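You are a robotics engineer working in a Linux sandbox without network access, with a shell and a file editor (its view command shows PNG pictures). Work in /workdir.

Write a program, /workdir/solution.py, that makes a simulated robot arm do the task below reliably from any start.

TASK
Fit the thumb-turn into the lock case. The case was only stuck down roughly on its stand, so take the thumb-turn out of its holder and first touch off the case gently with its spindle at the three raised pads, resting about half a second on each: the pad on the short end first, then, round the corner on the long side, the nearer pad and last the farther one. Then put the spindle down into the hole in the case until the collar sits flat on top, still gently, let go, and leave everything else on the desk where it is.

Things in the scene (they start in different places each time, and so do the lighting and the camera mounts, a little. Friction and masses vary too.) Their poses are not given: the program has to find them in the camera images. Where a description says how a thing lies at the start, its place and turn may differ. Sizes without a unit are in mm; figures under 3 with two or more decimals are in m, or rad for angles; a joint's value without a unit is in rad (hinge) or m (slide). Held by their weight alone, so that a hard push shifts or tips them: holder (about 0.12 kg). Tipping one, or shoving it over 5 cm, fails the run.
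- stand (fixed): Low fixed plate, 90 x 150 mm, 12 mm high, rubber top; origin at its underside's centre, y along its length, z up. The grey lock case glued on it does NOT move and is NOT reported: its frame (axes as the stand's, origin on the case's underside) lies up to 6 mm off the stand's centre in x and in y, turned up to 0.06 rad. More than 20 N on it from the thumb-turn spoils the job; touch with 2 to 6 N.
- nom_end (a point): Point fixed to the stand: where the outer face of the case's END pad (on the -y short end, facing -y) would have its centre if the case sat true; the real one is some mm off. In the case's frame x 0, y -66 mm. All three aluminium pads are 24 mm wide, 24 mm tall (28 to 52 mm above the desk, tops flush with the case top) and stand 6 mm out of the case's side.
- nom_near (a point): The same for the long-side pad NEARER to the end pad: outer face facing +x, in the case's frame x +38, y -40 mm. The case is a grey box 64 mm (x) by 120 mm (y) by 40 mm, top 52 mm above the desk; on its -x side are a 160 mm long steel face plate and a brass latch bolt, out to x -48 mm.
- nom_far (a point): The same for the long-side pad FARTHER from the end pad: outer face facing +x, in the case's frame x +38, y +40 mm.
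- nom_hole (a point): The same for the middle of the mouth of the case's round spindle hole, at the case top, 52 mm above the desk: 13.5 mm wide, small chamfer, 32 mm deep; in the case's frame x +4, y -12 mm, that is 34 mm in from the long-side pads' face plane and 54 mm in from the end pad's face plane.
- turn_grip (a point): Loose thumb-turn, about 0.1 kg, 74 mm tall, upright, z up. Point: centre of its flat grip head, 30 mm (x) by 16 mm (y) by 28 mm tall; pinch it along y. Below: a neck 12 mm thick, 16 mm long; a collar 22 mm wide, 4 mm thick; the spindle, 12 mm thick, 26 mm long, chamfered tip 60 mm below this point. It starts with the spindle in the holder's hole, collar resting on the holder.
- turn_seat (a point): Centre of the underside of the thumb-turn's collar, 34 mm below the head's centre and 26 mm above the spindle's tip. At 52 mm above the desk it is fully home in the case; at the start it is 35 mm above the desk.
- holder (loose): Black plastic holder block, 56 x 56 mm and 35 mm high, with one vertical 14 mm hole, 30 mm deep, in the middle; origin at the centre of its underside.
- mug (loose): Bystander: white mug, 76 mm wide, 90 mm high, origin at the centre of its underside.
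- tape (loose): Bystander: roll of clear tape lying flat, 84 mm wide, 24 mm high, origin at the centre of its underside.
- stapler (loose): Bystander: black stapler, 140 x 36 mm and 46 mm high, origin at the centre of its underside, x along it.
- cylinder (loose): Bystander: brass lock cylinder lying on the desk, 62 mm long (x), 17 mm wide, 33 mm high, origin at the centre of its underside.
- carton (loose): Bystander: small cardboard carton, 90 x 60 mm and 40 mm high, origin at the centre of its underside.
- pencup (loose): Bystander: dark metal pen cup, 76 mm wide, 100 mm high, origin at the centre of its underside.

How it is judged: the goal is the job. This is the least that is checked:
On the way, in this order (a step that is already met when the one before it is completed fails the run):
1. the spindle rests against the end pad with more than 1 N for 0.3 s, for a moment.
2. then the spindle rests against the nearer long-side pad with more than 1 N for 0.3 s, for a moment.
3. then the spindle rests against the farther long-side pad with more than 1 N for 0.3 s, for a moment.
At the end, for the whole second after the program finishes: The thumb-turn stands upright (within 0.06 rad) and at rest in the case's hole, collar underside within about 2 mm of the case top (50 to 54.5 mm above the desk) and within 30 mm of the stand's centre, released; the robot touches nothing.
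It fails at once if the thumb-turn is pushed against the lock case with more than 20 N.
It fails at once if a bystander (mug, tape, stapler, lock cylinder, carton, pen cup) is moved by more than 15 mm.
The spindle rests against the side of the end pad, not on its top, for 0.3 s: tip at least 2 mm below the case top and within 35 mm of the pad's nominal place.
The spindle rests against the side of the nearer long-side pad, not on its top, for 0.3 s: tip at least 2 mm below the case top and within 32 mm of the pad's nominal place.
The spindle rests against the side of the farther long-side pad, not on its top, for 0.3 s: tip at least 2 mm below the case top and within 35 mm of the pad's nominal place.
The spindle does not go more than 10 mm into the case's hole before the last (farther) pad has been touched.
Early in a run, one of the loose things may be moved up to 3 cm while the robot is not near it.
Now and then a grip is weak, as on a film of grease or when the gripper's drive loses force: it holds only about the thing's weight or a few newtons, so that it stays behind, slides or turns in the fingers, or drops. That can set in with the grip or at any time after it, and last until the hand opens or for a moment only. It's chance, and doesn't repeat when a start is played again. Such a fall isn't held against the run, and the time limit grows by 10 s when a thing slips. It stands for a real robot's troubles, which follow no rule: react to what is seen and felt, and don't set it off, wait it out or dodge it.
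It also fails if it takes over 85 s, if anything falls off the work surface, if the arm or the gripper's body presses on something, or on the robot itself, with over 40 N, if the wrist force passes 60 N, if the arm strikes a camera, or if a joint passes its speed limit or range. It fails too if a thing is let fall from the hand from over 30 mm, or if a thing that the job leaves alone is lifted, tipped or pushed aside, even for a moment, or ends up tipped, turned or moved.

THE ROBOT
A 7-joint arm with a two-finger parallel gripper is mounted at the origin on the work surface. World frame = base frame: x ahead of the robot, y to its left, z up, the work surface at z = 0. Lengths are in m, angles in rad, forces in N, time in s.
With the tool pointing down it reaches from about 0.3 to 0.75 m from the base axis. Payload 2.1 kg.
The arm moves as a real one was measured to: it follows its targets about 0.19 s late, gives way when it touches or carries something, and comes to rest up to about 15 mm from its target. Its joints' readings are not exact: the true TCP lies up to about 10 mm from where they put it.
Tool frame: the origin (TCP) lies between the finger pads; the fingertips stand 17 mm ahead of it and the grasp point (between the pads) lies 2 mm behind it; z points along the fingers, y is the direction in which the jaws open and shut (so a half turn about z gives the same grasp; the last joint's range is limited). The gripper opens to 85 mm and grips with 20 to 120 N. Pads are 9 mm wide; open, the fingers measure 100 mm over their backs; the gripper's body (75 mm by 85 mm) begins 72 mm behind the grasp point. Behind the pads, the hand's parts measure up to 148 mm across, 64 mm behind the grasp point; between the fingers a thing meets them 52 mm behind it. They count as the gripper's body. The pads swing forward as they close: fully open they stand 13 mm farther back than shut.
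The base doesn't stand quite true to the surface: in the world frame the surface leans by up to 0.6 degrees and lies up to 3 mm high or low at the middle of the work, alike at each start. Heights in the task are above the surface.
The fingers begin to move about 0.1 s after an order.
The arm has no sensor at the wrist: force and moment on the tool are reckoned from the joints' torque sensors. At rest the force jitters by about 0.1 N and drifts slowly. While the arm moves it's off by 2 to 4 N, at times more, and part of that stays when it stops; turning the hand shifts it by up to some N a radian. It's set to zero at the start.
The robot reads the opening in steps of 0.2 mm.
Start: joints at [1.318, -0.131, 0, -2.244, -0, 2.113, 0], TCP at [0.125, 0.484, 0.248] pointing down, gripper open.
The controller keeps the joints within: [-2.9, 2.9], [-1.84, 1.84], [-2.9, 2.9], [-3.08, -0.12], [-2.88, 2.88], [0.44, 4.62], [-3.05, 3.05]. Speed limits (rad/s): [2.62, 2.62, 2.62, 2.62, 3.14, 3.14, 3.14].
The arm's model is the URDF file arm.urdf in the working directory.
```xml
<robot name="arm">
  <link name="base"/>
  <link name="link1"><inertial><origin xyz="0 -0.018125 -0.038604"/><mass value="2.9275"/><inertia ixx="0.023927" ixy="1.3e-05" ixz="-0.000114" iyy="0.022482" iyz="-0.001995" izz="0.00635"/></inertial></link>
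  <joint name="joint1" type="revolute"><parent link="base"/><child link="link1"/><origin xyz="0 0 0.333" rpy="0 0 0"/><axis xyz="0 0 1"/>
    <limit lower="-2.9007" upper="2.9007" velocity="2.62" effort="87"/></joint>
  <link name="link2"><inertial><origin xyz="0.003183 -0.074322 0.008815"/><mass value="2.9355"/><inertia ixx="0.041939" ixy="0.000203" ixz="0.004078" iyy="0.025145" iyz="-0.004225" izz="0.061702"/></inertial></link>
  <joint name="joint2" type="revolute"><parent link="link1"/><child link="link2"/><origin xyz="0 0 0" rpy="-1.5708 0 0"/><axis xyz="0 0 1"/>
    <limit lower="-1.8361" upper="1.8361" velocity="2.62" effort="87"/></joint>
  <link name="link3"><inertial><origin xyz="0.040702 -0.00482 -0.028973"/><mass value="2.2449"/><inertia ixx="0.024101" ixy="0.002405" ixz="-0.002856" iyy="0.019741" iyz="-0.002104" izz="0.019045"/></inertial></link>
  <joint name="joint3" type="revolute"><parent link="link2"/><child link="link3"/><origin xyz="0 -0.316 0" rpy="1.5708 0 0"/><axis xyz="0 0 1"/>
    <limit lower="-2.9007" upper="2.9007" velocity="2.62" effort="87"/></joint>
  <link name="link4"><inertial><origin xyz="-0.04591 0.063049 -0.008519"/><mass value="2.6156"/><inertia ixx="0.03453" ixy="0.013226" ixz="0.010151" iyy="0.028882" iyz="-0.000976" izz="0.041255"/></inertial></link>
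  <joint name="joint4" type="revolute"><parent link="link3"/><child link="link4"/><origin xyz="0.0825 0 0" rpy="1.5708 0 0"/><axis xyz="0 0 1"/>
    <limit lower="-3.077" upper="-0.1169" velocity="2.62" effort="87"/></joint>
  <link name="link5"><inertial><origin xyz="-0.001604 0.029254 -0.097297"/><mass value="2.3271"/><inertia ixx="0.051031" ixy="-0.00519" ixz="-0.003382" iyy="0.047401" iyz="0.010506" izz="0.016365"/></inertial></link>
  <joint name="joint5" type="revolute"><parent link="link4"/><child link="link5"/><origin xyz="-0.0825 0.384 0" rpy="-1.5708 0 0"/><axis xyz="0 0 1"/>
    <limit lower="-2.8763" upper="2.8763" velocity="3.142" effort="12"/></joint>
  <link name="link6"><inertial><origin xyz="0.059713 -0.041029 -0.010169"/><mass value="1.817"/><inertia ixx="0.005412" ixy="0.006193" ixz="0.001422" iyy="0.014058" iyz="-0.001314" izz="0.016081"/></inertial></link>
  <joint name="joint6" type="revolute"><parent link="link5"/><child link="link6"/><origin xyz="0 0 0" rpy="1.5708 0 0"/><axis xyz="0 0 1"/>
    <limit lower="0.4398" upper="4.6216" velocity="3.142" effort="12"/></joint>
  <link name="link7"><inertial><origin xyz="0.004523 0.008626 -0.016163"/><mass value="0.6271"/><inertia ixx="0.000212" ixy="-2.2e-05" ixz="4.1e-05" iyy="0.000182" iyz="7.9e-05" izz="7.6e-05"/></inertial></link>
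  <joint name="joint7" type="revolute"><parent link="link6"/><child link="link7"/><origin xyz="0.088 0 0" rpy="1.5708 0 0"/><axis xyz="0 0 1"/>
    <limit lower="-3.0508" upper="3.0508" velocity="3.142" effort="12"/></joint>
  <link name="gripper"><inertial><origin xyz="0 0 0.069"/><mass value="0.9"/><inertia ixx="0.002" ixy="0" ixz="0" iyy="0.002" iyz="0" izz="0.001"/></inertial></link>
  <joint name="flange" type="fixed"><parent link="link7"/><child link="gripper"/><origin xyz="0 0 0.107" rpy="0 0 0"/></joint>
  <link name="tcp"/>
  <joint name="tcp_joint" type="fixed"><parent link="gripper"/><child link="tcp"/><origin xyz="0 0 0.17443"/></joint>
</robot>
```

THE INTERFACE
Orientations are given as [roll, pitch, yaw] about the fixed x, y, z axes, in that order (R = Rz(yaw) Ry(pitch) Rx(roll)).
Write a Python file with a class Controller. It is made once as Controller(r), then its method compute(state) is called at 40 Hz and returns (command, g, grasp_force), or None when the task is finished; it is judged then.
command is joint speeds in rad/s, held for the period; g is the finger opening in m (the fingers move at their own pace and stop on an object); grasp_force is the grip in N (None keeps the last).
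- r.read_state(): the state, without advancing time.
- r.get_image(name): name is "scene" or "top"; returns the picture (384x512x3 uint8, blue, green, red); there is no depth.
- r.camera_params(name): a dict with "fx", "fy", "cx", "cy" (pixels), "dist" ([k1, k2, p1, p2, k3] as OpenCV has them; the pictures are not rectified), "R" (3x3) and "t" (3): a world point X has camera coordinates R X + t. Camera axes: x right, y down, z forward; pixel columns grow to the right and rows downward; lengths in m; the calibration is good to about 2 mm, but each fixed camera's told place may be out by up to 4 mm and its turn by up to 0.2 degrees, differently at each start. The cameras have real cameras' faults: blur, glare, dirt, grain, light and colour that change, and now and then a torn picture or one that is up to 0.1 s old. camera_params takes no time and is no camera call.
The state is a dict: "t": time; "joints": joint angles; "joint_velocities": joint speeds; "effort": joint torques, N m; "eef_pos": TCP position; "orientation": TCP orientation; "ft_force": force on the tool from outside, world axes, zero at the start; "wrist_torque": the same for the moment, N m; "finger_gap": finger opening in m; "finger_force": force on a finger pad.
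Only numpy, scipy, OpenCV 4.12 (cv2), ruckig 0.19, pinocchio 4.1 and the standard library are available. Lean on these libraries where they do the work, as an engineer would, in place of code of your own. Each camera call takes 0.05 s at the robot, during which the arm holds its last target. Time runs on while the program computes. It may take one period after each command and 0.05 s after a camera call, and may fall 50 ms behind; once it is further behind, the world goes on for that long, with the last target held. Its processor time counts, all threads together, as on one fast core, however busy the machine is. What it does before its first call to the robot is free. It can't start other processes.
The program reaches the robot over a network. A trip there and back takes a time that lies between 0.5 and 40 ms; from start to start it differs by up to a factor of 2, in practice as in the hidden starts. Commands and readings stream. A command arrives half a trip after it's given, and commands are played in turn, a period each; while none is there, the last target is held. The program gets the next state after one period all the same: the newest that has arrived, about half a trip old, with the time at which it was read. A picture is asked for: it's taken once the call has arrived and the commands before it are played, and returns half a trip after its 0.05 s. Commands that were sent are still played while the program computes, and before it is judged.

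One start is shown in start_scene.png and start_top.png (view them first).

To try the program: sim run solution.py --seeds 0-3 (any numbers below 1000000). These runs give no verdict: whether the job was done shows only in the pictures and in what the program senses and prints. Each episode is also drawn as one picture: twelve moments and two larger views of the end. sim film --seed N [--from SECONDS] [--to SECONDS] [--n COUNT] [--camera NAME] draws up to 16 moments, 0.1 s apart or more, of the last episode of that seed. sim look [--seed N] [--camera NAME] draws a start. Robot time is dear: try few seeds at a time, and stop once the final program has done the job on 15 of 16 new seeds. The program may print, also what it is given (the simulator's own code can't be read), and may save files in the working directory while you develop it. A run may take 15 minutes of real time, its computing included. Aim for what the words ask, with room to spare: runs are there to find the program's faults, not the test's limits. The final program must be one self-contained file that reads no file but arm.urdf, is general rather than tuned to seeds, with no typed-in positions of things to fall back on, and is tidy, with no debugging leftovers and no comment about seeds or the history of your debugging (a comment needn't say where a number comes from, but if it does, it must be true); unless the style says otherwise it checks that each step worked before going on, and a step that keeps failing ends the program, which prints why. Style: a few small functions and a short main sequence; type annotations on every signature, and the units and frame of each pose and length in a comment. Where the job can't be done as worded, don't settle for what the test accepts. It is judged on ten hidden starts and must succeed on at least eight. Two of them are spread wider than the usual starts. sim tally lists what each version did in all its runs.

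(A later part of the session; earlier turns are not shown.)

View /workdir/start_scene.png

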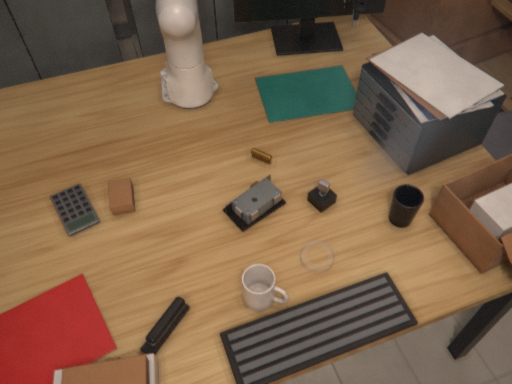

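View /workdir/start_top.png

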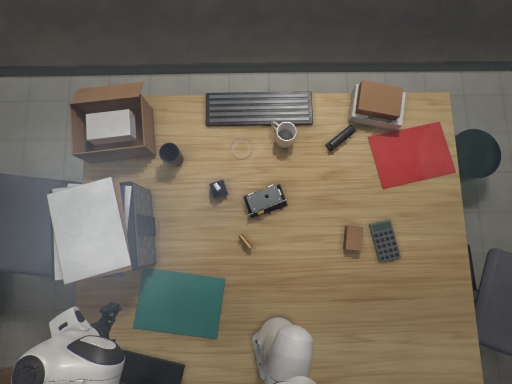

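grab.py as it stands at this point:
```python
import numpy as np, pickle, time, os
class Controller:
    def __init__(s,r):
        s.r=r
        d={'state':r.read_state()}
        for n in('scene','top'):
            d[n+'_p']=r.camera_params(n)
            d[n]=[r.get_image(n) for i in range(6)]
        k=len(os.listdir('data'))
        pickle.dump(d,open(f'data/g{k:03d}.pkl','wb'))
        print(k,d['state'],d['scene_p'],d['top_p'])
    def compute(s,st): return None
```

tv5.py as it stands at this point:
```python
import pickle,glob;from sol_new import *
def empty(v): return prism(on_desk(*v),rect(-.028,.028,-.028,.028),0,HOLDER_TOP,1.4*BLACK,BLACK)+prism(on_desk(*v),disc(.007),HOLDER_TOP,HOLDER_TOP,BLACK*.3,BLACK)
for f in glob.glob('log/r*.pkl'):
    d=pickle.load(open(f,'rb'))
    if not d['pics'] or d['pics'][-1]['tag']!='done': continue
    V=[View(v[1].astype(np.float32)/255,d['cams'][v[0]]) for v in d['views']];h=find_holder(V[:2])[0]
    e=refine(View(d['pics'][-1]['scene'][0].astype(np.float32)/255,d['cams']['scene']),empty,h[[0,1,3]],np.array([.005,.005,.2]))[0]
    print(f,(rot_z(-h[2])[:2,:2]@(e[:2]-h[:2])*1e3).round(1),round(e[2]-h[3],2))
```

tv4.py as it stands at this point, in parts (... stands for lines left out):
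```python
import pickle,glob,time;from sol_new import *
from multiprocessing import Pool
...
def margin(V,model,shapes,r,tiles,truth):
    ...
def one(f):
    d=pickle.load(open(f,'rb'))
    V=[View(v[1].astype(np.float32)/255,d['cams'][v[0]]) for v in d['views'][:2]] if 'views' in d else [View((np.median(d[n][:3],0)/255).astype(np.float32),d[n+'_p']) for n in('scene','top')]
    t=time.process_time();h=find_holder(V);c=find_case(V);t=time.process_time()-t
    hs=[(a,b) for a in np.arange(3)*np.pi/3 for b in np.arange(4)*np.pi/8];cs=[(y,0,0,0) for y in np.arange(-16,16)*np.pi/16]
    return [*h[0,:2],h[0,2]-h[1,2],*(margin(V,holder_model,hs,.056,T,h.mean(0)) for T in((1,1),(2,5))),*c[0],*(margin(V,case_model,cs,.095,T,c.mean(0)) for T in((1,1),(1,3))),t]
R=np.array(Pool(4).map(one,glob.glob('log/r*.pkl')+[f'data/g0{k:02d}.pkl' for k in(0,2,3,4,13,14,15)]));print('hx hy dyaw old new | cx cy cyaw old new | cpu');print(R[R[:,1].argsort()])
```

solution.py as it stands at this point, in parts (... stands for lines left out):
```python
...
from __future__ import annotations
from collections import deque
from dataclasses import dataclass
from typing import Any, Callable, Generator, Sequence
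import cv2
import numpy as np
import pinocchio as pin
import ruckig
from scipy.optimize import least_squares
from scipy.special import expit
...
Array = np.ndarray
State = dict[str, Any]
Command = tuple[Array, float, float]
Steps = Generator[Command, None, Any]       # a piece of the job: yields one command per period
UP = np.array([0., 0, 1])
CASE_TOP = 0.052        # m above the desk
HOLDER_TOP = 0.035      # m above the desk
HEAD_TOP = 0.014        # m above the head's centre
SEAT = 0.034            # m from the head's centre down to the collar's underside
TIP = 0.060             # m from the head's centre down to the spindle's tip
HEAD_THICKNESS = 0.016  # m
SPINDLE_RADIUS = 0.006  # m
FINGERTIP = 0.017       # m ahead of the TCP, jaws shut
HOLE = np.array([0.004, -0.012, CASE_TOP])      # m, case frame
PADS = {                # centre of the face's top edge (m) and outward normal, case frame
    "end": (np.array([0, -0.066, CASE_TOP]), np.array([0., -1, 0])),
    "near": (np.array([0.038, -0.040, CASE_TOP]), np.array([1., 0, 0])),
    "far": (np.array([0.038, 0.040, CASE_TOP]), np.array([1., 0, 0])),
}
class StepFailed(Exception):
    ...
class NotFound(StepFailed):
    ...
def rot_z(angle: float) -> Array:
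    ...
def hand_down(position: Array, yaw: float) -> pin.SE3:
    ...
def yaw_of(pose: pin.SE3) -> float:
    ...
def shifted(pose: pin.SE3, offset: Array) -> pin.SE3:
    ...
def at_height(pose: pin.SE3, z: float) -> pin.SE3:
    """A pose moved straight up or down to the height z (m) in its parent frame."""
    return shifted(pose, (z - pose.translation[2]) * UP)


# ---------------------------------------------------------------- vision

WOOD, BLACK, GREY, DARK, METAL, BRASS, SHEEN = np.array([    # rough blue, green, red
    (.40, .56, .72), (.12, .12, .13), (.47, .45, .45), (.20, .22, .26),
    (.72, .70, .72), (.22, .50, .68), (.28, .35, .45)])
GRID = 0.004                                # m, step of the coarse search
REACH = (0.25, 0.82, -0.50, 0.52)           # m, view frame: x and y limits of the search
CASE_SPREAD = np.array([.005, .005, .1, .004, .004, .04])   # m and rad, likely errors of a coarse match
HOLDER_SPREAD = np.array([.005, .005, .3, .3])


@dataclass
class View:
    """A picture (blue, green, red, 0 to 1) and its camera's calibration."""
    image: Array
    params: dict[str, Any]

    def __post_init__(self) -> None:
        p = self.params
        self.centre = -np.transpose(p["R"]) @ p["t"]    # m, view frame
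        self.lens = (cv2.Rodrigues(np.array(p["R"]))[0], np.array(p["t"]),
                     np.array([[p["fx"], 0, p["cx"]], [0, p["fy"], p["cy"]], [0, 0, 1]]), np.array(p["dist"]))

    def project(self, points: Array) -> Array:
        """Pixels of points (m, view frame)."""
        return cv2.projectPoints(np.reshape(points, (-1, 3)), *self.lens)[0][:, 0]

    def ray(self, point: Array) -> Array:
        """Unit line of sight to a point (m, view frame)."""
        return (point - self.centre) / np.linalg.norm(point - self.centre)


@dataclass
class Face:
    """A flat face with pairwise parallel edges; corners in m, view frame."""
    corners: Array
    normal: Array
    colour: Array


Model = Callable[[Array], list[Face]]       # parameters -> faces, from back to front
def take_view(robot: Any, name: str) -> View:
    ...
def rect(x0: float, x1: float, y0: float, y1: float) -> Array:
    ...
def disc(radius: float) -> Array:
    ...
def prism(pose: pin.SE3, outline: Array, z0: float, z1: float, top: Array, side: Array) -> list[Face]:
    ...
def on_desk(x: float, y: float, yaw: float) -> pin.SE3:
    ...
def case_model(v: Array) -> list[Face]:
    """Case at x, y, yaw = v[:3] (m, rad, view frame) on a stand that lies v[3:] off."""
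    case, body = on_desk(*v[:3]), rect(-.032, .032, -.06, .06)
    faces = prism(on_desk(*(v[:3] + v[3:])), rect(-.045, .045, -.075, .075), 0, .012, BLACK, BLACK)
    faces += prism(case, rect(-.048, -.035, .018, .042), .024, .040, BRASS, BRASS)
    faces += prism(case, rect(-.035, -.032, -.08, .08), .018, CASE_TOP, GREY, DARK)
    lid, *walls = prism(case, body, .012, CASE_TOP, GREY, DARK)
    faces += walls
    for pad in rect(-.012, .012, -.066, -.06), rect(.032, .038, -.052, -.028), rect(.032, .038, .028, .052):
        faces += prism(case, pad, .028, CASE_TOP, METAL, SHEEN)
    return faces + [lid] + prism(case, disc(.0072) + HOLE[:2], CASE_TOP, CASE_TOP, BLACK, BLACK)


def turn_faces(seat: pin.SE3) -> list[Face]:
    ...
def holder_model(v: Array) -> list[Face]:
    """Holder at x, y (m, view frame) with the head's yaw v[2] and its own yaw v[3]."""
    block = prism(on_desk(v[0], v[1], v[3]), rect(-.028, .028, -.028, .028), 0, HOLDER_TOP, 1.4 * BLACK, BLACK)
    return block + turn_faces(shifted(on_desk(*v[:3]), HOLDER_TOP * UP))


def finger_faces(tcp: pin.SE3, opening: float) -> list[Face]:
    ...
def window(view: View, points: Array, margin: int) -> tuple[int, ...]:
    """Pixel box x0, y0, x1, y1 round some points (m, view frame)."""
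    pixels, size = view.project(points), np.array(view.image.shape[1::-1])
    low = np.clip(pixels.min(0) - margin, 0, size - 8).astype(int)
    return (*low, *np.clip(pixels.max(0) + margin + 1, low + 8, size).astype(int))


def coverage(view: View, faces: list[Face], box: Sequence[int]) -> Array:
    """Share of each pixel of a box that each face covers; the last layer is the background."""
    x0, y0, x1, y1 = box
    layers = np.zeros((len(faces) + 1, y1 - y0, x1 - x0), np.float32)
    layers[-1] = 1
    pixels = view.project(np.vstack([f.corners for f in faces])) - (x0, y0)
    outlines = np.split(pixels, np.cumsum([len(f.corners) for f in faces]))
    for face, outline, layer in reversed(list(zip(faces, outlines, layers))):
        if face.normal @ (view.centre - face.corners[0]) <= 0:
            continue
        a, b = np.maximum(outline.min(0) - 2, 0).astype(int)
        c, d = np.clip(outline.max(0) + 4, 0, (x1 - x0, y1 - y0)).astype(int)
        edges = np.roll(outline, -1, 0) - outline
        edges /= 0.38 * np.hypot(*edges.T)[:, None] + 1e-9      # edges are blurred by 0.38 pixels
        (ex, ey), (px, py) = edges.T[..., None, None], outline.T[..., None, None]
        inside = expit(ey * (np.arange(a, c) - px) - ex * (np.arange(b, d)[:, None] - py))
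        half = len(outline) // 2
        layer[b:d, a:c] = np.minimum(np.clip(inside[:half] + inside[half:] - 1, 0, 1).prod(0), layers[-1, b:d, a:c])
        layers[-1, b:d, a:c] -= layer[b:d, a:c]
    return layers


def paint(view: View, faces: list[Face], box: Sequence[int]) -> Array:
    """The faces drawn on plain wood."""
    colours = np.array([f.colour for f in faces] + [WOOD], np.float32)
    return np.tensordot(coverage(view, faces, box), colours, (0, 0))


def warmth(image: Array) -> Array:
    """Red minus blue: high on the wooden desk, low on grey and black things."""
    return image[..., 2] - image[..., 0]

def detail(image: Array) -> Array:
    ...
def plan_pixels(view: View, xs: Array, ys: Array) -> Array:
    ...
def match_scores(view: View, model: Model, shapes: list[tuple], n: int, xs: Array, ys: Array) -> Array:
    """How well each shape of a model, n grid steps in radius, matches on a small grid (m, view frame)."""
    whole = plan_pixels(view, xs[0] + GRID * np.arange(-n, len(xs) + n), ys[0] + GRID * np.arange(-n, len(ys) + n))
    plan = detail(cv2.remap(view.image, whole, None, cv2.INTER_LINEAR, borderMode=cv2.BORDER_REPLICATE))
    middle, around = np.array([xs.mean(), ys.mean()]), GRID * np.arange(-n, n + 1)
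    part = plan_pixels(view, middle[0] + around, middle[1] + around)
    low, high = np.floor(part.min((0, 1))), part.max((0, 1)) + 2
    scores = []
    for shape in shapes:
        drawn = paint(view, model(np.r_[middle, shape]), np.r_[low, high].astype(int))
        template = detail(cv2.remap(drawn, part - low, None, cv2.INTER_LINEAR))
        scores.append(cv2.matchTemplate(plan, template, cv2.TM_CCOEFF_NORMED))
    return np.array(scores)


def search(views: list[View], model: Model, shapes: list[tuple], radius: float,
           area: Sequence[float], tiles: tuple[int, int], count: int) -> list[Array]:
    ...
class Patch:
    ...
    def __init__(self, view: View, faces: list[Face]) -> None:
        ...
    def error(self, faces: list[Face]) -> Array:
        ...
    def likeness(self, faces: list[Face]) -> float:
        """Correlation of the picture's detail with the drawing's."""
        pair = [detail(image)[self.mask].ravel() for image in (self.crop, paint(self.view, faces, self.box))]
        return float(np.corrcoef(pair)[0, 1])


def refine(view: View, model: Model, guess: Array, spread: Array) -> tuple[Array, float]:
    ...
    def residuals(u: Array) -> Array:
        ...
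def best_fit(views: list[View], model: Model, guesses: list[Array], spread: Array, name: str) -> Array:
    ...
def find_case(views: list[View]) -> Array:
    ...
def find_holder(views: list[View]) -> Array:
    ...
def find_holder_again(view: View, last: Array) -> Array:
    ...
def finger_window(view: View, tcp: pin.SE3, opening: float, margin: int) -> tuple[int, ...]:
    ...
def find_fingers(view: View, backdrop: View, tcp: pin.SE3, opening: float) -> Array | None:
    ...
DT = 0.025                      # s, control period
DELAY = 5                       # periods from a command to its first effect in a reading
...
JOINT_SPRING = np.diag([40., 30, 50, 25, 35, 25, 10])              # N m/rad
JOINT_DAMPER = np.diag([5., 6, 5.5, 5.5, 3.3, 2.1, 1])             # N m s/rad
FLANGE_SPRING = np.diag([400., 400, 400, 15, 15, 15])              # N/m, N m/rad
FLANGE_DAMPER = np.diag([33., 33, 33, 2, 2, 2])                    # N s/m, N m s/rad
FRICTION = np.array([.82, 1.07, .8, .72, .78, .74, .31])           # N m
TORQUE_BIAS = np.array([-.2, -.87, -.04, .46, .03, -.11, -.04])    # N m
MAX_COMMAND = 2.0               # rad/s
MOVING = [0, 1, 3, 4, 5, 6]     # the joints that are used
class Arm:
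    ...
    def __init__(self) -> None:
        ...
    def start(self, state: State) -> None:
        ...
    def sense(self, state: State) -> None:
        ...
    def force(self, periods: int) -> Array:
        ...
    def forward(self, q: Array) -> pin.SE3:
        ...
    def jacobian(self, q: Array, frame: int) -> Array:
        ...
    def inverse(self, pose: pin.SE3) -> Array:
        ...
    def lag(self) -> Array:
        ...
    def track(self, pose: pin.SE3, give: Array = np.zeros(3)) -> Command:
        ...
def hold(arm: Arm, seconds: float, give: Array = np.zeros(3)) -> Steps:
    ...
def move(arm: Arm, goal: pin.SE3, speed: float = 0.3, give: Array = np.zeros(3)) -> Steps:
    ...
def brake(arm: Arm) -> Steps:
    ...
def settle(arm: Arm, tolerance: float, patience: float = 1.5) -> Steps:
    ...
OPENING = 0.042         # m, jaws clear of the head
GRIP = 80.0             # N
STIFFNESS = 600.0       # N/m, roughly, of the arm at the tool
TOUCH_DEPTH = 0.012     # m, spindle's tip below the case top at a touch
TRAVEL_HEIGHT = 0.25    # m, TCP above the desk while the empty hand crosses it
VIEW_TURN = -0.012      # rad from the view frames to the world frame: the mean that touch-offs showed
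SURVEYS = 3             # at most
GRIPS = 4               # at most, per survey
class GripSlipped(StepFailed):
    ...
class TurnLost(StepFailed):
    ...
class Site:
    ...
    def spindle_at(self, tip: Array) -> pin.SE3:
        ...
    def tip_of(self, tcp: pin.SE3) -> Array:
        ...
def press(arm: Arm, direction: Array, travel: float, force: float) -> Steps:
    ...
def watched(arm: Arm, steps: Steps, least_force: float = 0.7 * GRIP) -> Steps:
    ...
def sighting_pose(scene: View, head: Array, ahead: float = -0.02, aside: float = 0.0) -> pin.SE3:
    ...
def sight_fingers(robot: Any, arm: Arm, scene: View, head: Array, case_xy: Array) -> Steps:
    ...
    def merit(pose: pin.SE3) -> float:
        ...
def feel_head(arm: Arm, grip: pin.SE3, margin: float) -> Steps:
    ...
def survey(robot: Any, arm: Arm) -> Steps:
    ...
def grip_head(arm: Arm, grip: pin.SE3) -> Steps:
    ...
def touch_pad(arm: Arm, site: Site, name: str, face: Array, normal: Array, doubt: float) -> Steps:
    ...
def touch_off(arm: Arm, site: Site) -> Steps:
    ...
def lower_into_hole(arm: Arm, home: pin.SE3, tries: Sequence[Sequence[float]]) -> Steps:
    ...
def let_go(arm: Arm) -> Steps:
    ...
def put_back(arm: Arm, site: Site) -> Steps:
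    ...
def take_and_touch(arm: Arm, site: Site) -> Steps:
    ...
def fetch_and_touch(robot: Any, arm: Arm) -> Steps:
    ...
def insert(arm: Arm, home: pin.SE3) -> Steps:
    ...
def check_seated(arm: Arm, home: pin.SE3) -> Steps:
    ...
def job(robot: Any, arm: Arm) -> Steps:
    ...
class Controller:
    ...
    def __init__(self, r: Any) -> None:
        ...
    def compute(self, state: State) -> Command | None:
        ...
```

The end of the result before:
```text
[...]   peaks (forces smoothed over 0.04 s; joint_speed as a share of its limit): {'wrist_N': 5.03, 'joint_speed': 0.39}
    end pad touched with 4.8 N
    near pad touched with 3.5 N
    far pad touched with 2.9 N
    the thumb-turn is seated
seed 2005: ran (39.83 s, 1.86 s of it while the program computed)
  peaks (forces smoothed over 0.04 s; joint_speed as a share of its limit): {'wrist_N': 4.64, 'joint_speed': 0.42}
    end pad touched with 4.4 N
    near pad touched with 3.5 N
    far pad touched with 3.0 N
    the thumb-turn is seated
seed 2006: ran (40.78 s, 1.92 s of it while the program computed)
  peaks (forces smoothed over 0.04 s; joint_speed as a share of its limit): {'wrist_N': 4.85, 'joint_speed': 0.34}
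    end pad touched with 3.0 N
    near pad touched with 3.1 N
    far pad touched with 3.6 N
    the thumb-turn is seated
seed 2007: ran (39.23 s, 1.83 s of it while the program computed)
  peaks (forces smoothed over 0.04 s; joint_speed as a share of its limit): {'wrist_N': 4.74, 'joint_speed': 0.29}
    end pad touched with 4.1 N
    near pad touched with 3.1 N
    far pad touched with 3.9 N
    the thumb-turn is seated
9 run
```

```bash
cd /workdir; sim run grab.py --seeds 2000,1006,1015 | grep -c ran; cat > tv6.py <<'E'
import pickle,glob;from solution import *
np.set_printoptions(precision=3,suppress=True,linewidth=200);rows=[]
for k in (16,17,18,10):
    d=pickle.load(open(f'data/g0{k}.pkl','rb'));V=[View((np.median(d[n][:3],0)/255).astype(np.float32),d[n+'_p']) for n in('scene','top')]
    h=find_holder(V);r=[]
    for v,x in zip(V,h):
        f=holder_model(x);P=Patch(v,f);print(k,x,P.likeness(f),np.mean(P.error(f)**2));b=P.crop.copy();b[P.mask]-=P.error(f)*(P.crop[P.mask].std(0).mean()+.01)
        r+=[cv2.resize(i,(300,300),interpolation=cv2.INTER_CUBIC) for i in(P.crop,b,paint(v,f,P.box))]
    rows.append(np.hstack(r))
cv2.imwrite('pics/v.png',(np.vstack(rows)*255).clip(0,255).astype(np.uint8))
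E
python tv6.py
```

View /workdir/pics/v.png

```text
3
16 [ 0.59   0.262 -0.357  1.257] 0.43138119607282005 0.1344324269181547
16 [ 0.586  0.263 -0.423  1.284] 0.8178825413308715 0.12392459518209066
17 [0.424 0.316 0.512 0.775] 0.6500757110111682 0.080296798091702
17 [0.421 0.322 0.636 0.75 ] 0.7537521492694332 0.0695338129503595
18 [0.513 0.319 0.136 0.51 ] 0.6541513554691121 0.10224253060455717
18 [0.514 0.313 0.09  0.487] 0.767905287614301 0.137805583842456
10 [ 0.532  0.259  0.166 -0.127] 0.4929220171908345 0.1324205978463298
10 [ 0.53   0.254  0.183 -0.063] 0.8418135087710614 0.0855643646460071
```

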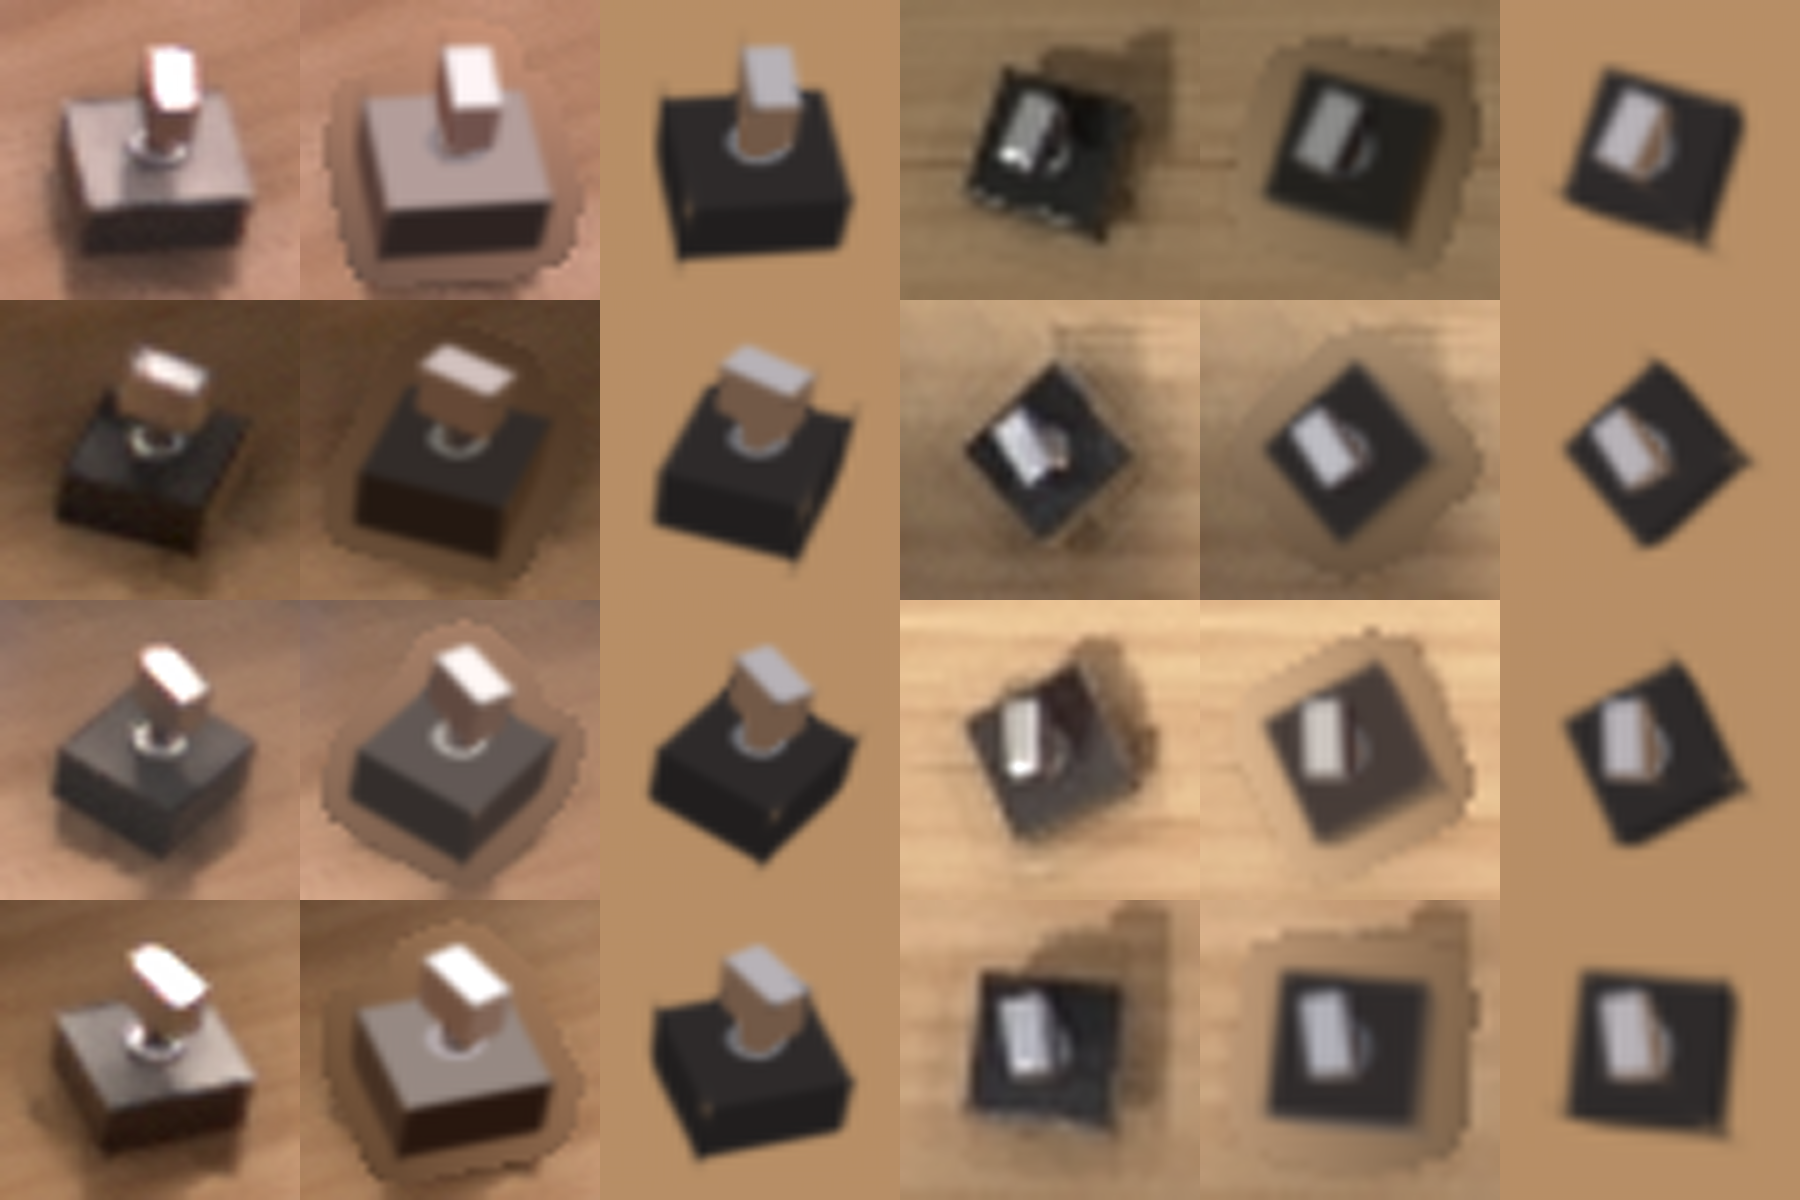

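```bash
cd /workdir; python - <<'E'
def sub(s,a,b):
    assert s.count(a)==1,(a,s.count(a)); return s.replace(a,b)
s=open('solution.py').read()
s=sub(s,"GRID = 0.004 ","GLARES = (0.0, 0.35)                        # brightness that a lamp's reflection may add to a glossy face\nGRID = 0.004 ")
s=sub(s,"    colour: Array\n","    colour: Array\n    glossy: bool = False\n")
s=sub(s,"    faces += walls\n","    lid.glossy = True\n    faces += walls\n")
s=sub(s,'''    return block + turn_faces(shifted(on_desk(*v[:3]), HOLDER_TOP * UP))
''','''    faces = block + turn_faces(shifted(on_desk(*v[:3]), HOLDER_TOP * UP))
    for face in faces:
        face.glossy = face.normal[2] > 0.5
    return faces
''')
s=sub(s,'''box: Sequence[int]) -> Array:
    """The faces drawn on plain wood."""
    colours = np.array([f.colour for f in faces] + [WOOD], np.float32)
    return np.tensordot(coverage(view, faces, box), colours, (0, 0))
''','''box: Sequence[int]) -> list[Array]:
    """The faces drawn on plain wood, without and with glare."""
    cover = coverage(view, faces, box)
    return [np.tensordot(cover, np.float32([f.colour + glare * f.glossy for f in faces] + [WOOD]), (0, 0))
            for glare in GLARES]
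''')
s=sub(s,'''        drawn = paint(view, model(np.r_[middle, shape]), np.r_[low, high].astype(int))
        template = detail(cv2.remap(drawn, part - low, None, cv2.INTER_LINEAR))
        scores.append(cv2.matchTemplate(plan, template, cv2.TM_CCOEFF_NORMED))
''','''        drawings = paint(view, model(np.r_[middle, shape]), np.r_[low, high].astype(int))
        templates = [detail(cv2.remap(drawn, part - low, None, cv2.INTER_LINEAR)) for drawn in drawings]
        scores.append(np.max([cv2.matchTemplate(plan, t, cv2.TM_CCOEFF_NORMED) for t in templates], axis=0))
''')
s=sub(s,'''        pair = [detail(image)[self.mask].ravel() for image in (self.crop, paint(self.view, faces, self.box))]
        return float(np.corrcoef(pair)[0, 1])''','''        rows = [detail(image)[self.mask].ravel() for image in (self.crop, *paint(self.view, faces, self.box))]
        return float(np.corrcoef(rows)[0, 1:].max())''')
open('solution.py','w').write(s)
E
cat > tv7.py <<'E'
import pickle,glob,time;from solution import *
from multiprocessing import Pool
np.set_printoptions(precision=2,suppress=True,linewidth=200)
def margin(V,model,shapes,r,tiles,truth):
    xs,ys,n=np.arange(*REACH[:2],GRID),np.arange(*REACH[2:],GRID),int(r/GRID)
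    b=sum(np.block([[match_scores(v,model,shapes,n,x,y) for y in np.array_split(ys,tiles[1])] for x in np.array_split(xs,tiles[0])]) for v in V).max(0)/2
    D=np.hypot(xs[:,None]-truth[0],ys-truth[1]); return b[D<.01].max()-b[D>.03].max()
def one(f):
    d=pickle.load(open(f,'rb'))
    V=[View(v[1].astype(np.float32)/255,d['cams'][v[0]]) for v in d['views']] if 'views' in d else [View((np.median(d[n][:3],0)/255).astype(np.float32),d[n+'_p']) for n in('scene','top')]
    W=V[-1] if len(V)>2 else V[0]; V=V[:2]
    t=time.process_time();h=find_holder(V);c=find_case(V);t=time.process_time()-t
    hs=[(a,b) for a in np.arange(3)*np.pi/3 for b in np.arange(4)*np.pi/8];cs=[(y,0,0,0) for y in np.arange(-16,16)*np.pi/16]
    a=np.random.default_rng().uniform(0,7);g=find_holder_again(W,h[0]+[.03*np.cos(a),.03*np.sin(a),0,0])
    L=lambda v,x:Patch(v,holder_model(x)).likeness(holder_model(x))
    return [*h[0,:2],h[0,2]-h[1,2],L(V[0],h[0]),L(V[1],h[1]),L(W,g),1e3*np.linalg.norm((g-h[0])[:2]),margin(V,holder_model,hs,.056,(2,5),h.mean(0)),*c[0],c[0,2]-c[1,2],margin(V,case_model,cs,.095,(1,3),c.mean(0)),1e3*np.linalg.norm(np.diff(c[:,:2]-h[:,:2],axis=0)),t]
R=np.array(Pool(4).map(one,glob.glob('log/r*.pkl')+[f'data/g0{k:02d}.pkl' for k in(0,2,3,4,13,14,15,16,17,18)]));print('hx hy dyaw Ls Lt Lagain err margin | cx cy cyaw dyaw margin rel | cpu');print(R[R[:,3].argsort()])
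E
OMP_NUM_THREADS=1 python tv7.py
```

```text
hx hy dyaw Ls Lt Lagain err margin | cx cy cyaw dyaw margin rel | cpu
[[ 0.42  0.32 -0.12  0.7   0.75  0.7   0.02  0.2   0.57  0.06  0.18 -0.01  0.23  1.16  5.42]
 [ 0.58  0.15  0.03  0.72  0.89  0.75  0.51  0.3   0.47  0.04 -0.24  0.    0.26  0.45  3.87]
 [ 0.6   0.29 -0.08  0.73  0.64  0.68  0.13  0.15  0.48 -0.04  0.66  0.    0.24  3.02  4.23]
 [ 0.59  0.26  0.07  0.73  0.82  0.73  0.04  0.26  0.65 -0.05  0.32  0.    0.16  2.17  3.62]
 [ 0.41  0.24 -0.05  0.74  0.79  0.72  0.3   0.26  0.45  0.01 -0.46  0.    0.24  1.19  3.94]
 [ 0.41  0.24 -0.05  0.74  0.79  0.74  0.17  0.26  0.45  0.01 -0.46  0.    0.24  1.19  4.2 ]
 [ 0.51  0.28  0.03  0.74  0.73  0.74  0.1   0.22  0.57 -0.1  -0.06 -0.01  0.24  1.78  5.18]
 [ 0.57  0.26 -0.01  0.75  0.8   0.75  0.07  0.24  0.61 -0.09 -0.08 -0.01  0.18  0.92  3.94]
 [ 0.63  0.35  0.01  0.75  0.78  0.75  0.08  0.26  0.54 -0.05 -0.36 -0.    0.28  2.68  4.1 ]
 [ 0.49  0.18 -0.02  0.75  0.75  0.75  0.06  0.29  0.49 -0.11  0.16  0.01  0.3   2.08  4.21]
 [ 0.51  0.32  0.05  0.76  0.77  0.75  0.02  0.29  0.56 -0.09 -0.33 -0.01  0.12  0.75  3.94]
 [ 0.53  0.26 -0.02  0.77  0.84  0.75  0.32  0.34  0.65 -0.12 -0.08 -0.    0.1   1.55  4.5 ]
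 [ 0.57  0.38 -0.05  0.77  0.78  0.79  0.53  0.3   0.61 -0.07 -0.1  -0.01  0.17  1.35  4.22]
 [ 0.6   0.27 -0.02  0.78  0.78  0.74  0.22  0.24  0.41 -0.1  -0.04 -0.    0.32  2.98  4.16]
 [ 0.6   0.17  0.01  0.79  0.72  0.79  0.05  0.21  0.63 -0.07  0.42 -0.    0.2   2.68  4.02]
 [ 0.6   0.22  0.03  0.79  0.78  0.79  0.3   0.37  0.63 -0.01 -0.05 -0.    0.3   1.78  4.17]
 [ 0.62  0.19 -0.12  0.79  0.89  0.79  0.18  0.27  0.6   0.03  0.13  0.01  0.17  1.86  3.69]
 [ 0.49  0.29 -0.1   0.8   0.87  0.81  0.02  0.27  0.64 -0.16 -0.06  0.    0.18  3.03  3.86]
 [ 0.62  0.26 -0.05  0.8   0.85  0.8   0.63  0.29  0.54 -0.02 -0.18  0.    0.26  1.64  4.38]
 [ 0.49  0.14 -0.01  0.81  0.85  0.81  0.2   0.31  0.6  -0.11  0.26 -0.01  0.21  0.74  4.35]
 [ 0.59  0.12 -0.04  0.81  0.89  0.78  0.19  0.28  0.61 -0.06 -0.06  0.    0.2   0.96  4.05]
 [ 0.48  0.19 -0.03  0.82  0.83  0.83  0.31  0.24  0.63 -0.04  0.62  0.    0.29  1.74  4.59]
 [ 0.47  0.19  0.04  0.84  0.91  0.86  0.06  0.33  0.54  0.03  0.44  0.    0.2   0.83  6.94]
 [ 0.63  0.28 -0.03  0.86  0.86  0.86  0.09  0.32  0.58  0.03  0.01 -0.    0.25  1.06  4.11]
 [ 0.44  0.19 -0.01  0.87  0.9   0.87  0.06  0.36  0.57 -0.14  0.4   0.    0.22  0.46  3.81]
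 [ 0.41  0.28  0.06  0.88  0.9   0.88  0.09  0.38  0.48  0.03  0.56  0.    0.23  1.09  4.69]
 [ 0.65  0.21 -0.06  0.88  0.77  0.85  0.11  0.33  0.45  0.    0.03  0.01  0.27  1.12  4.18]
 [ 0.63  0.29 -0.03  0.88  0.88  0.88  0.09  0.39  0.55  0.02 -0.13  0.01  0.23  1.55  3.21]
 [ 0.43  0.14  0.08  0.88  0.89  0.88  0.17  0.27  0.42 -0.25  0.01 -0.01  0.19  2.17  4.33]
 [ 0.61  0.35 -0.08  0.88  0.86  0.88  0.03  0.27  0.61  0.11 -0.1  -0.01  0.23  1.04  4.01]
 [ 0.6   0.32 -0.07  0.89  0.8   0.89  0.15  0.26  0.54  0.1  -0.34 -0.    0.15  0.9   3.97]
 [ 0.51  0.23  0.08  0.89  0.85  0.87  0.11  0.31  0.43 -0.02  0.31  0.    0.35  2.89  4.26]
 [ 0.36  0.24 -0.1   0.89  0.88  0.89  0.19  0.4   0.58  0.09  0.19 -0.01  0.24  0.57  4.29]
 [ 0.41  0.24  0.02  0.89  0.92  0.9   0.21  0.37  0.61 -0.02  0.39 -0.01  0.33  0.67  4.25]
 [ 0.47  0.34 -0.1   0.9   0.81  0.89  0.17  0.19  0.5  -0.17 -0.35  0.    0.1   1.76  7.05]
 [ 0.45  0.17 -0.01  0.9   0.89  0.9   0.22  0.31  0.55 -0.05  0.21  0.01  0.31  1.59  4.27]
 [ 0.46  0.18 -0.03  0.91  0.9   0.89  0.08  0.37  0.62 -0.11 -0.28  0.01  0.13  1.33  7.48]]
```

```bash
cd /workdir; sim run solution.py --seeds 3000-3007 | grep -v -e printed -e drawn
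```

```text
seed 3000: ran (43.25 s, 4.19 s of it while the program computed)
  peaks (forces smoothed over 0.04 s; joint_speed as a share of its limit): {'wrist_N': 5.37, 'joint_speed': 0.4}
    end pad touched with 6.1 N
    near pad touched with 2.2 N
    far pad touched with 3.5 N
    the thumb-turn is seated
seed 3001: ran (42.33 s, 3.07 s of it while the program computed)
  peaks (forces smoothed over 0.04 s; joint_speed as a share of its limit): {'wrist_N': 4.19, 'joint_speed': 0.37}
    end pad touched with 2.7 N
    near pad touched with 2.8 N
    far pad touched with 3.6 N
    the thumb-turn is seated
seed 3002: ran (46.74 s, 2.52 s of it while the program computed)
  peaks (forces smoothed over 0.04 s; joint_speed as a share of its limit): {'wrist_N': 5.12, 'joint_speed': 0.38}
    the grip fell to 10 N: putting the thumb-turn back to grip it afresh
    the grip fell to 17 N: putting the thumb-turn back to grip it afresh
    end pad touched with 5.0 N
    near pad touched with 3.2 N
    far pad touched with 2.9 N
    the thumb-turn is seated
seed 3003: ran (41.33 s, 3.48 s of it while the program computed)
  peaks (forces smoothed over 0.04 s; joint_speed as a share of its limit): {'wrist_N': 5.08, 'joint_speed': 0.37}
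    end pad touched with 3.9 N
    near pad touched with 2.3 N
    far pad touched with 3.1 N
    the thumb-turn is seated
seed 3004: ran (40.39 s, 2.15 s of it while the program computed)
  peaks (forces smoothed over 0.04 s; joint_speed as a share of its limit): {'wrist_N': 5.02, 'joint_speed': 0.37}
    end pad touched with 4.7 N
    near pad touched with 2.9 N
    far pad touched with 4.7 N
    the thumb-turn is seated
seed 3005: ran (40.07 s, 2.52 s of it while the program computed)
  peaks (forces smoothed over 0.04 s; joint_speed as a share of its limit): {'wrist_N': 5.61, 'joint_speed': 0.4}
    end pad touched with 4.6 N
    near pad touched with 3.7 N
    far pad touched with 4.3 N
    the thumb-turn is seated
seed 3006: ran (40.65 s, 1.76 s of it while the program computed)
  peaks (forces smoothed over 0.04 s; joint_speed as a share of its limit): {'wrist_N': 5.34, 'joint_speed': 0.31}
    end pad touched with 4.5 N
    near pad touched with 2.4 N
    far pad touched with 2.5 N
    the thumb-turn is seated
seed 3007: ran (43.88 s, 2.46 s of it while the program computed)
  peaks (forces smoothed over 0.04 s; joint_speed as a share of its limit): {'wrist_N': 4.54, 'joint_speed': 0.32}
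    the grip fell to 28 N: putting the thumb-turn back to grip it afresh
    end pad touched with 2.8 N
    near pad touched with 2.3 N
    far pad touched with 3.7 N
    the thumb-turn is seated
8 run
```

```bash
cd /workdir; sim run solution.py --seeds 3008-3015 | grep -v -e printed -e drawn; python - <<'E'
import cv2,glob,numpy as np,ast
fs=sorted(glob.glob('pics/film_*_30??.png'),key=lambda f:f[-8:]);ims=[]
for f in fs:
    im=cv2.imread(f); a=cv2.resize(im[0:225,0:300],(600,450))[130:400,100:560]; b=im[675:,600:][130:400,100:560]
    x=np.hstack([a,b]).copy();cv2.putText(x,f[-8:-4],(5,20),0,.7,(0,255,0),2);ims.append(x)
for k in (0,1): cv2.imwrite(f'pics/end{k}.png',np.vstack([np.hstack(ims[8*k+i:8*k+i+2]) for i in range(0,8,2)]))
for n in ast.walk(ast.parse(open('solution.py').read())):
    if isinstance(n,ast.FunctionDef) and (n.returns is None or any(a.annotation is None and a.arg!='self' for a in n.args.args)): print('untyped',n.name)
E
sim tally | tail -4; grep -n 'note\|snap\|seed\|pickle' solution.py; wc -l solution.py
```

View /workdir/pics/end0.png

View /workdir/pics/end1.png

```text
seed 3008: ran (40.06 s, 2.67 s of it while the program computed)
  peaks (forces smoothed over 0.04 s; joint_speed as a share of its limit): {'wrist_N': 4.82, 'joint_speed': 0.33}
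    end pad touched with 2.5 N
    near pad touched with 4.2 N
    far pad touched with 3.6 N
    the thumb-turn is seated
seed 3009: ran (46.73 s, 2.46 s of it while the program computed)
  peaks (forces smoothed over 0.04 s; joint_speed as a share of its limit): {'wrist_N': 4.99, 'joint_speed': 0.35}
    the grip fell to 25 N: putting the thumb-turn back to grip it afresh
    end pad touched with 5.4 N
    near pad touched with 2.5 N
    far pad touched with 3.6 N
    the thumb-turn is seated
seed 3010: ran (41.03 s, 3.74 s of it while the program computed)
  peaks (forces smoothed over 0.04 s; joint_speed as a share of its limit): {'wrist_N': 4.49, 'joint_speed': 0.33}
    end pad touched with 3.4 N
    near pad touched with 2.3 N
    far pad touched with 3.7 N
    the thumb-turn is seated
seed 3011: ran (40.48 s, 2.21 s of it while the program computed)
  peaks (forces smoothed over 0.04 s; joint_speed as a share of its limit): {'wrist_N': 4.52, 'joint_speed': 0.4}
    end pad touched with 5.8 N
    near pad touched with 3.1 N
    far pad touched with 3.0 N
    the thumb-turn is seated
seed 3012: ran (41.66 s, 2.62 s of it while the program computed)
  peaks (forces smoothed over 0.04 s; joint_speed as a share of its limit): {'wrist_N': 5.17, 'joint_speed': 0.4}
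    end pad touched with 4.2 N
    near pad touched with 2.2 N
    far pad touched with 3.3 N
    the thumb-turn is seated
seed 3013: ran (39.88 s, 2.92 s of it while the program computed)
  peaks (forces smoothed over 0.04 s; joint_speed as a share of its limit): {'wrist_N': 4.48, 'joint_speed': 0.34}
    end pad touched with 3.6 N
    near pad touched with 2.5 N
    far pad touched with 3.3 N
    the thumb-turn is seated
seed 3014: ran (39.69 s, 1.7 s of it while the program computed)
  peaks (forces smoothed over 0.04 s; joint_speed as a share of its limit): {'wrist_N': 4.91, 'joint_speed': 0.4}
    end pad touched with 3.0 N
    near pad touched with 3.3 N
    far pad touched with 2.7 N
    the thumb-turn is seated
seed 3015: ran (45.03 s, 6.56 s of it while the program computed)
  peaks (forces smoothed over 0.04 s; joint_speed as a share of its limit): {'wrist_N': 4.93, 'joint_speed': 0.39}
    end pad touched with 4.5 N
    near pad touched with 2.2 N
    far pad touched with 3.5 N
    the thumb-turn is seated
8 run
version 10, inj_miss.py: 1 runs, on seeds 37; peak wrist force 5 N, highest fall 0 mm, largest shift of a thing to be left alone 0 mm
version 11, solution.py: 16 runs, on seeds 1000-1015; peak wrist force 6 N, highest fall 0 mm, largest shift of a thing to be left alone 4 mm
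version 12, solution.py: 9 runs, on seeds 1015,2000-2007; peak wrist force 5 N, highest fall 0 mm, largest shift of a thing to be left alone 4 mm
version 13, solution.py as it stands: 16 runs, on seeds 3000-3015; peak wrist force 6 N, highest fall 0 mm, largest shift of a thing to be left alone 5 mm
842 solution.py
```

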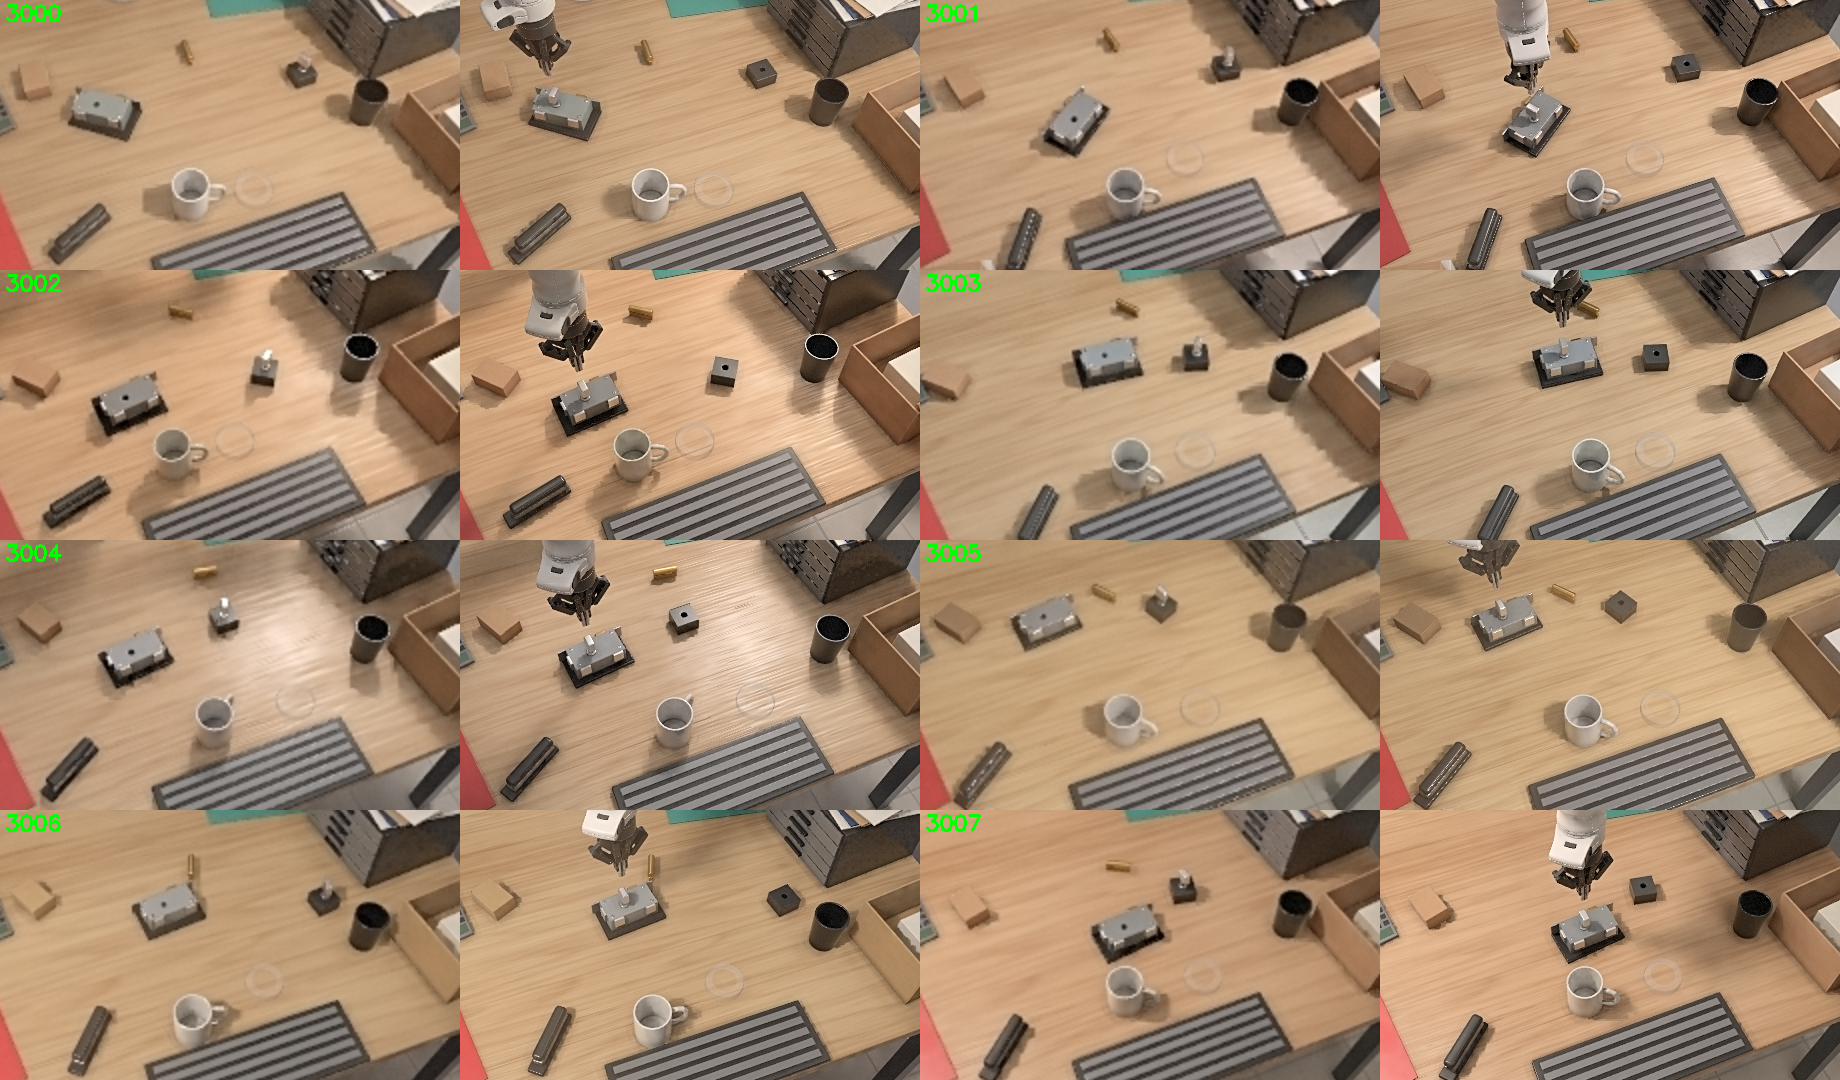

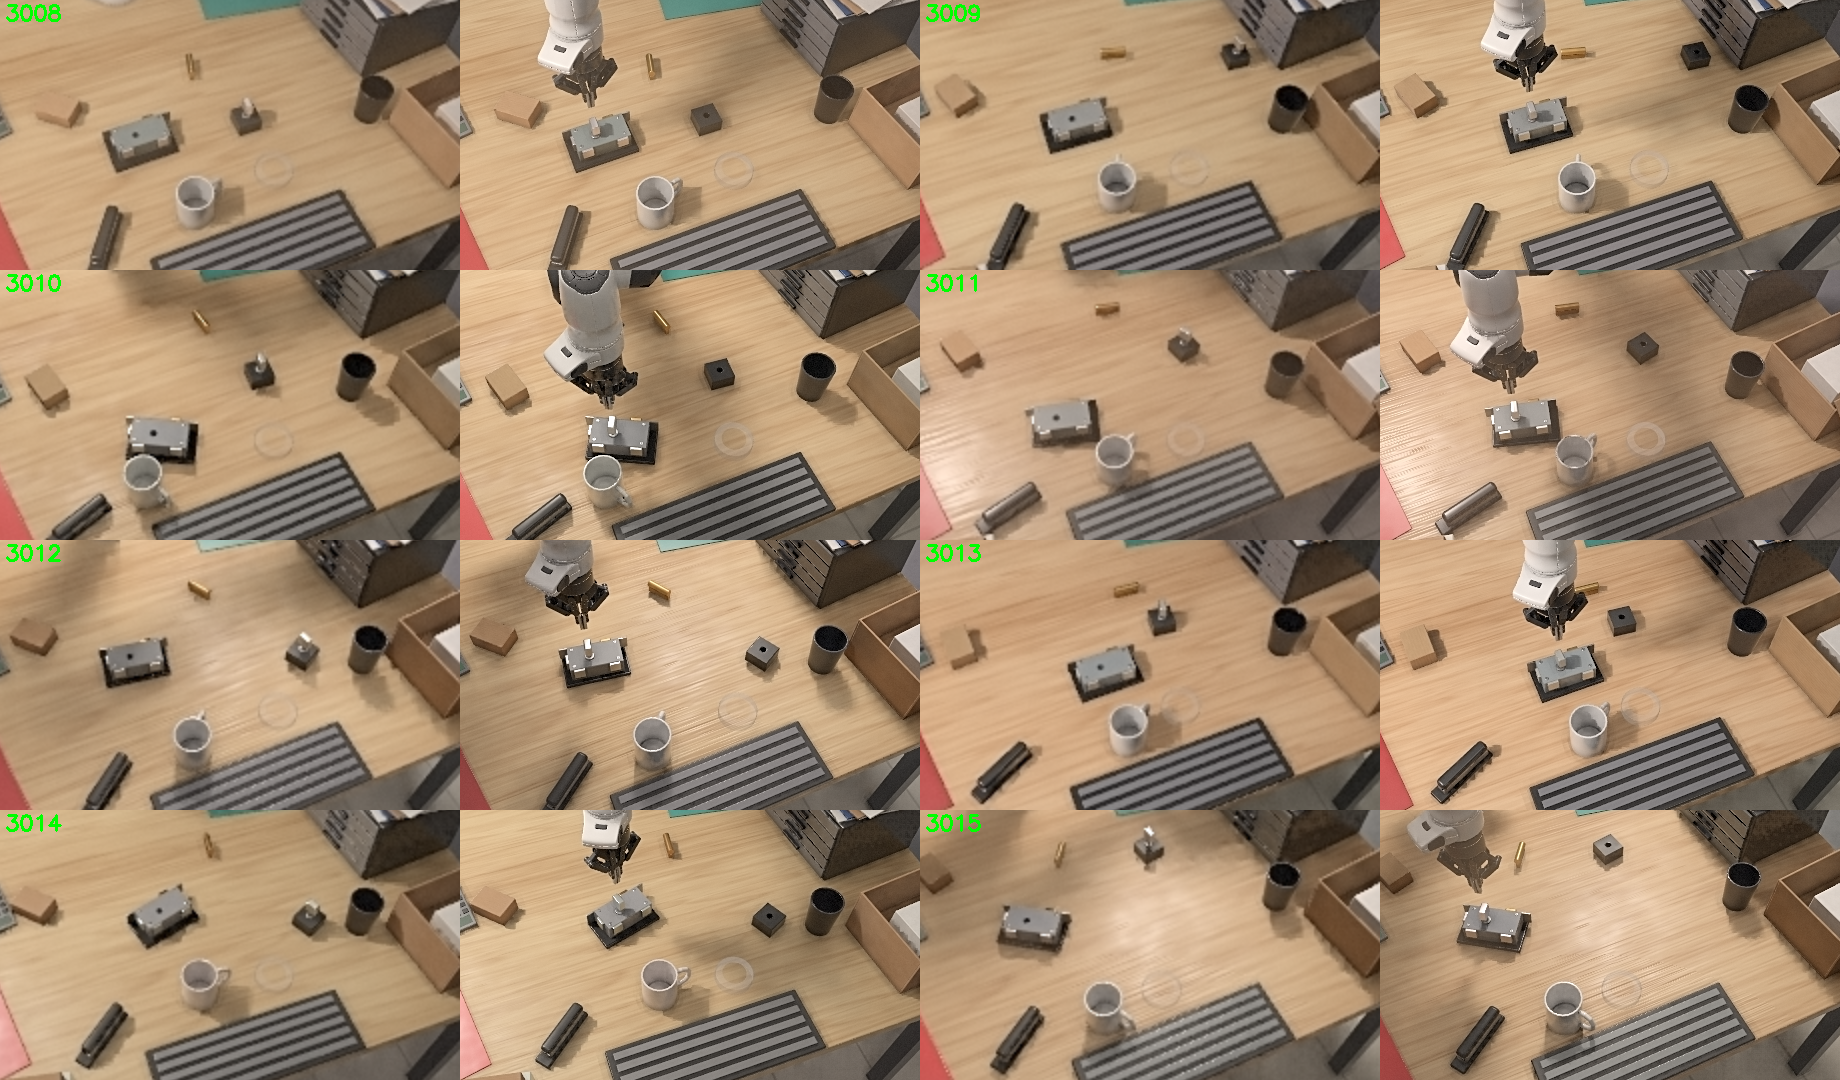

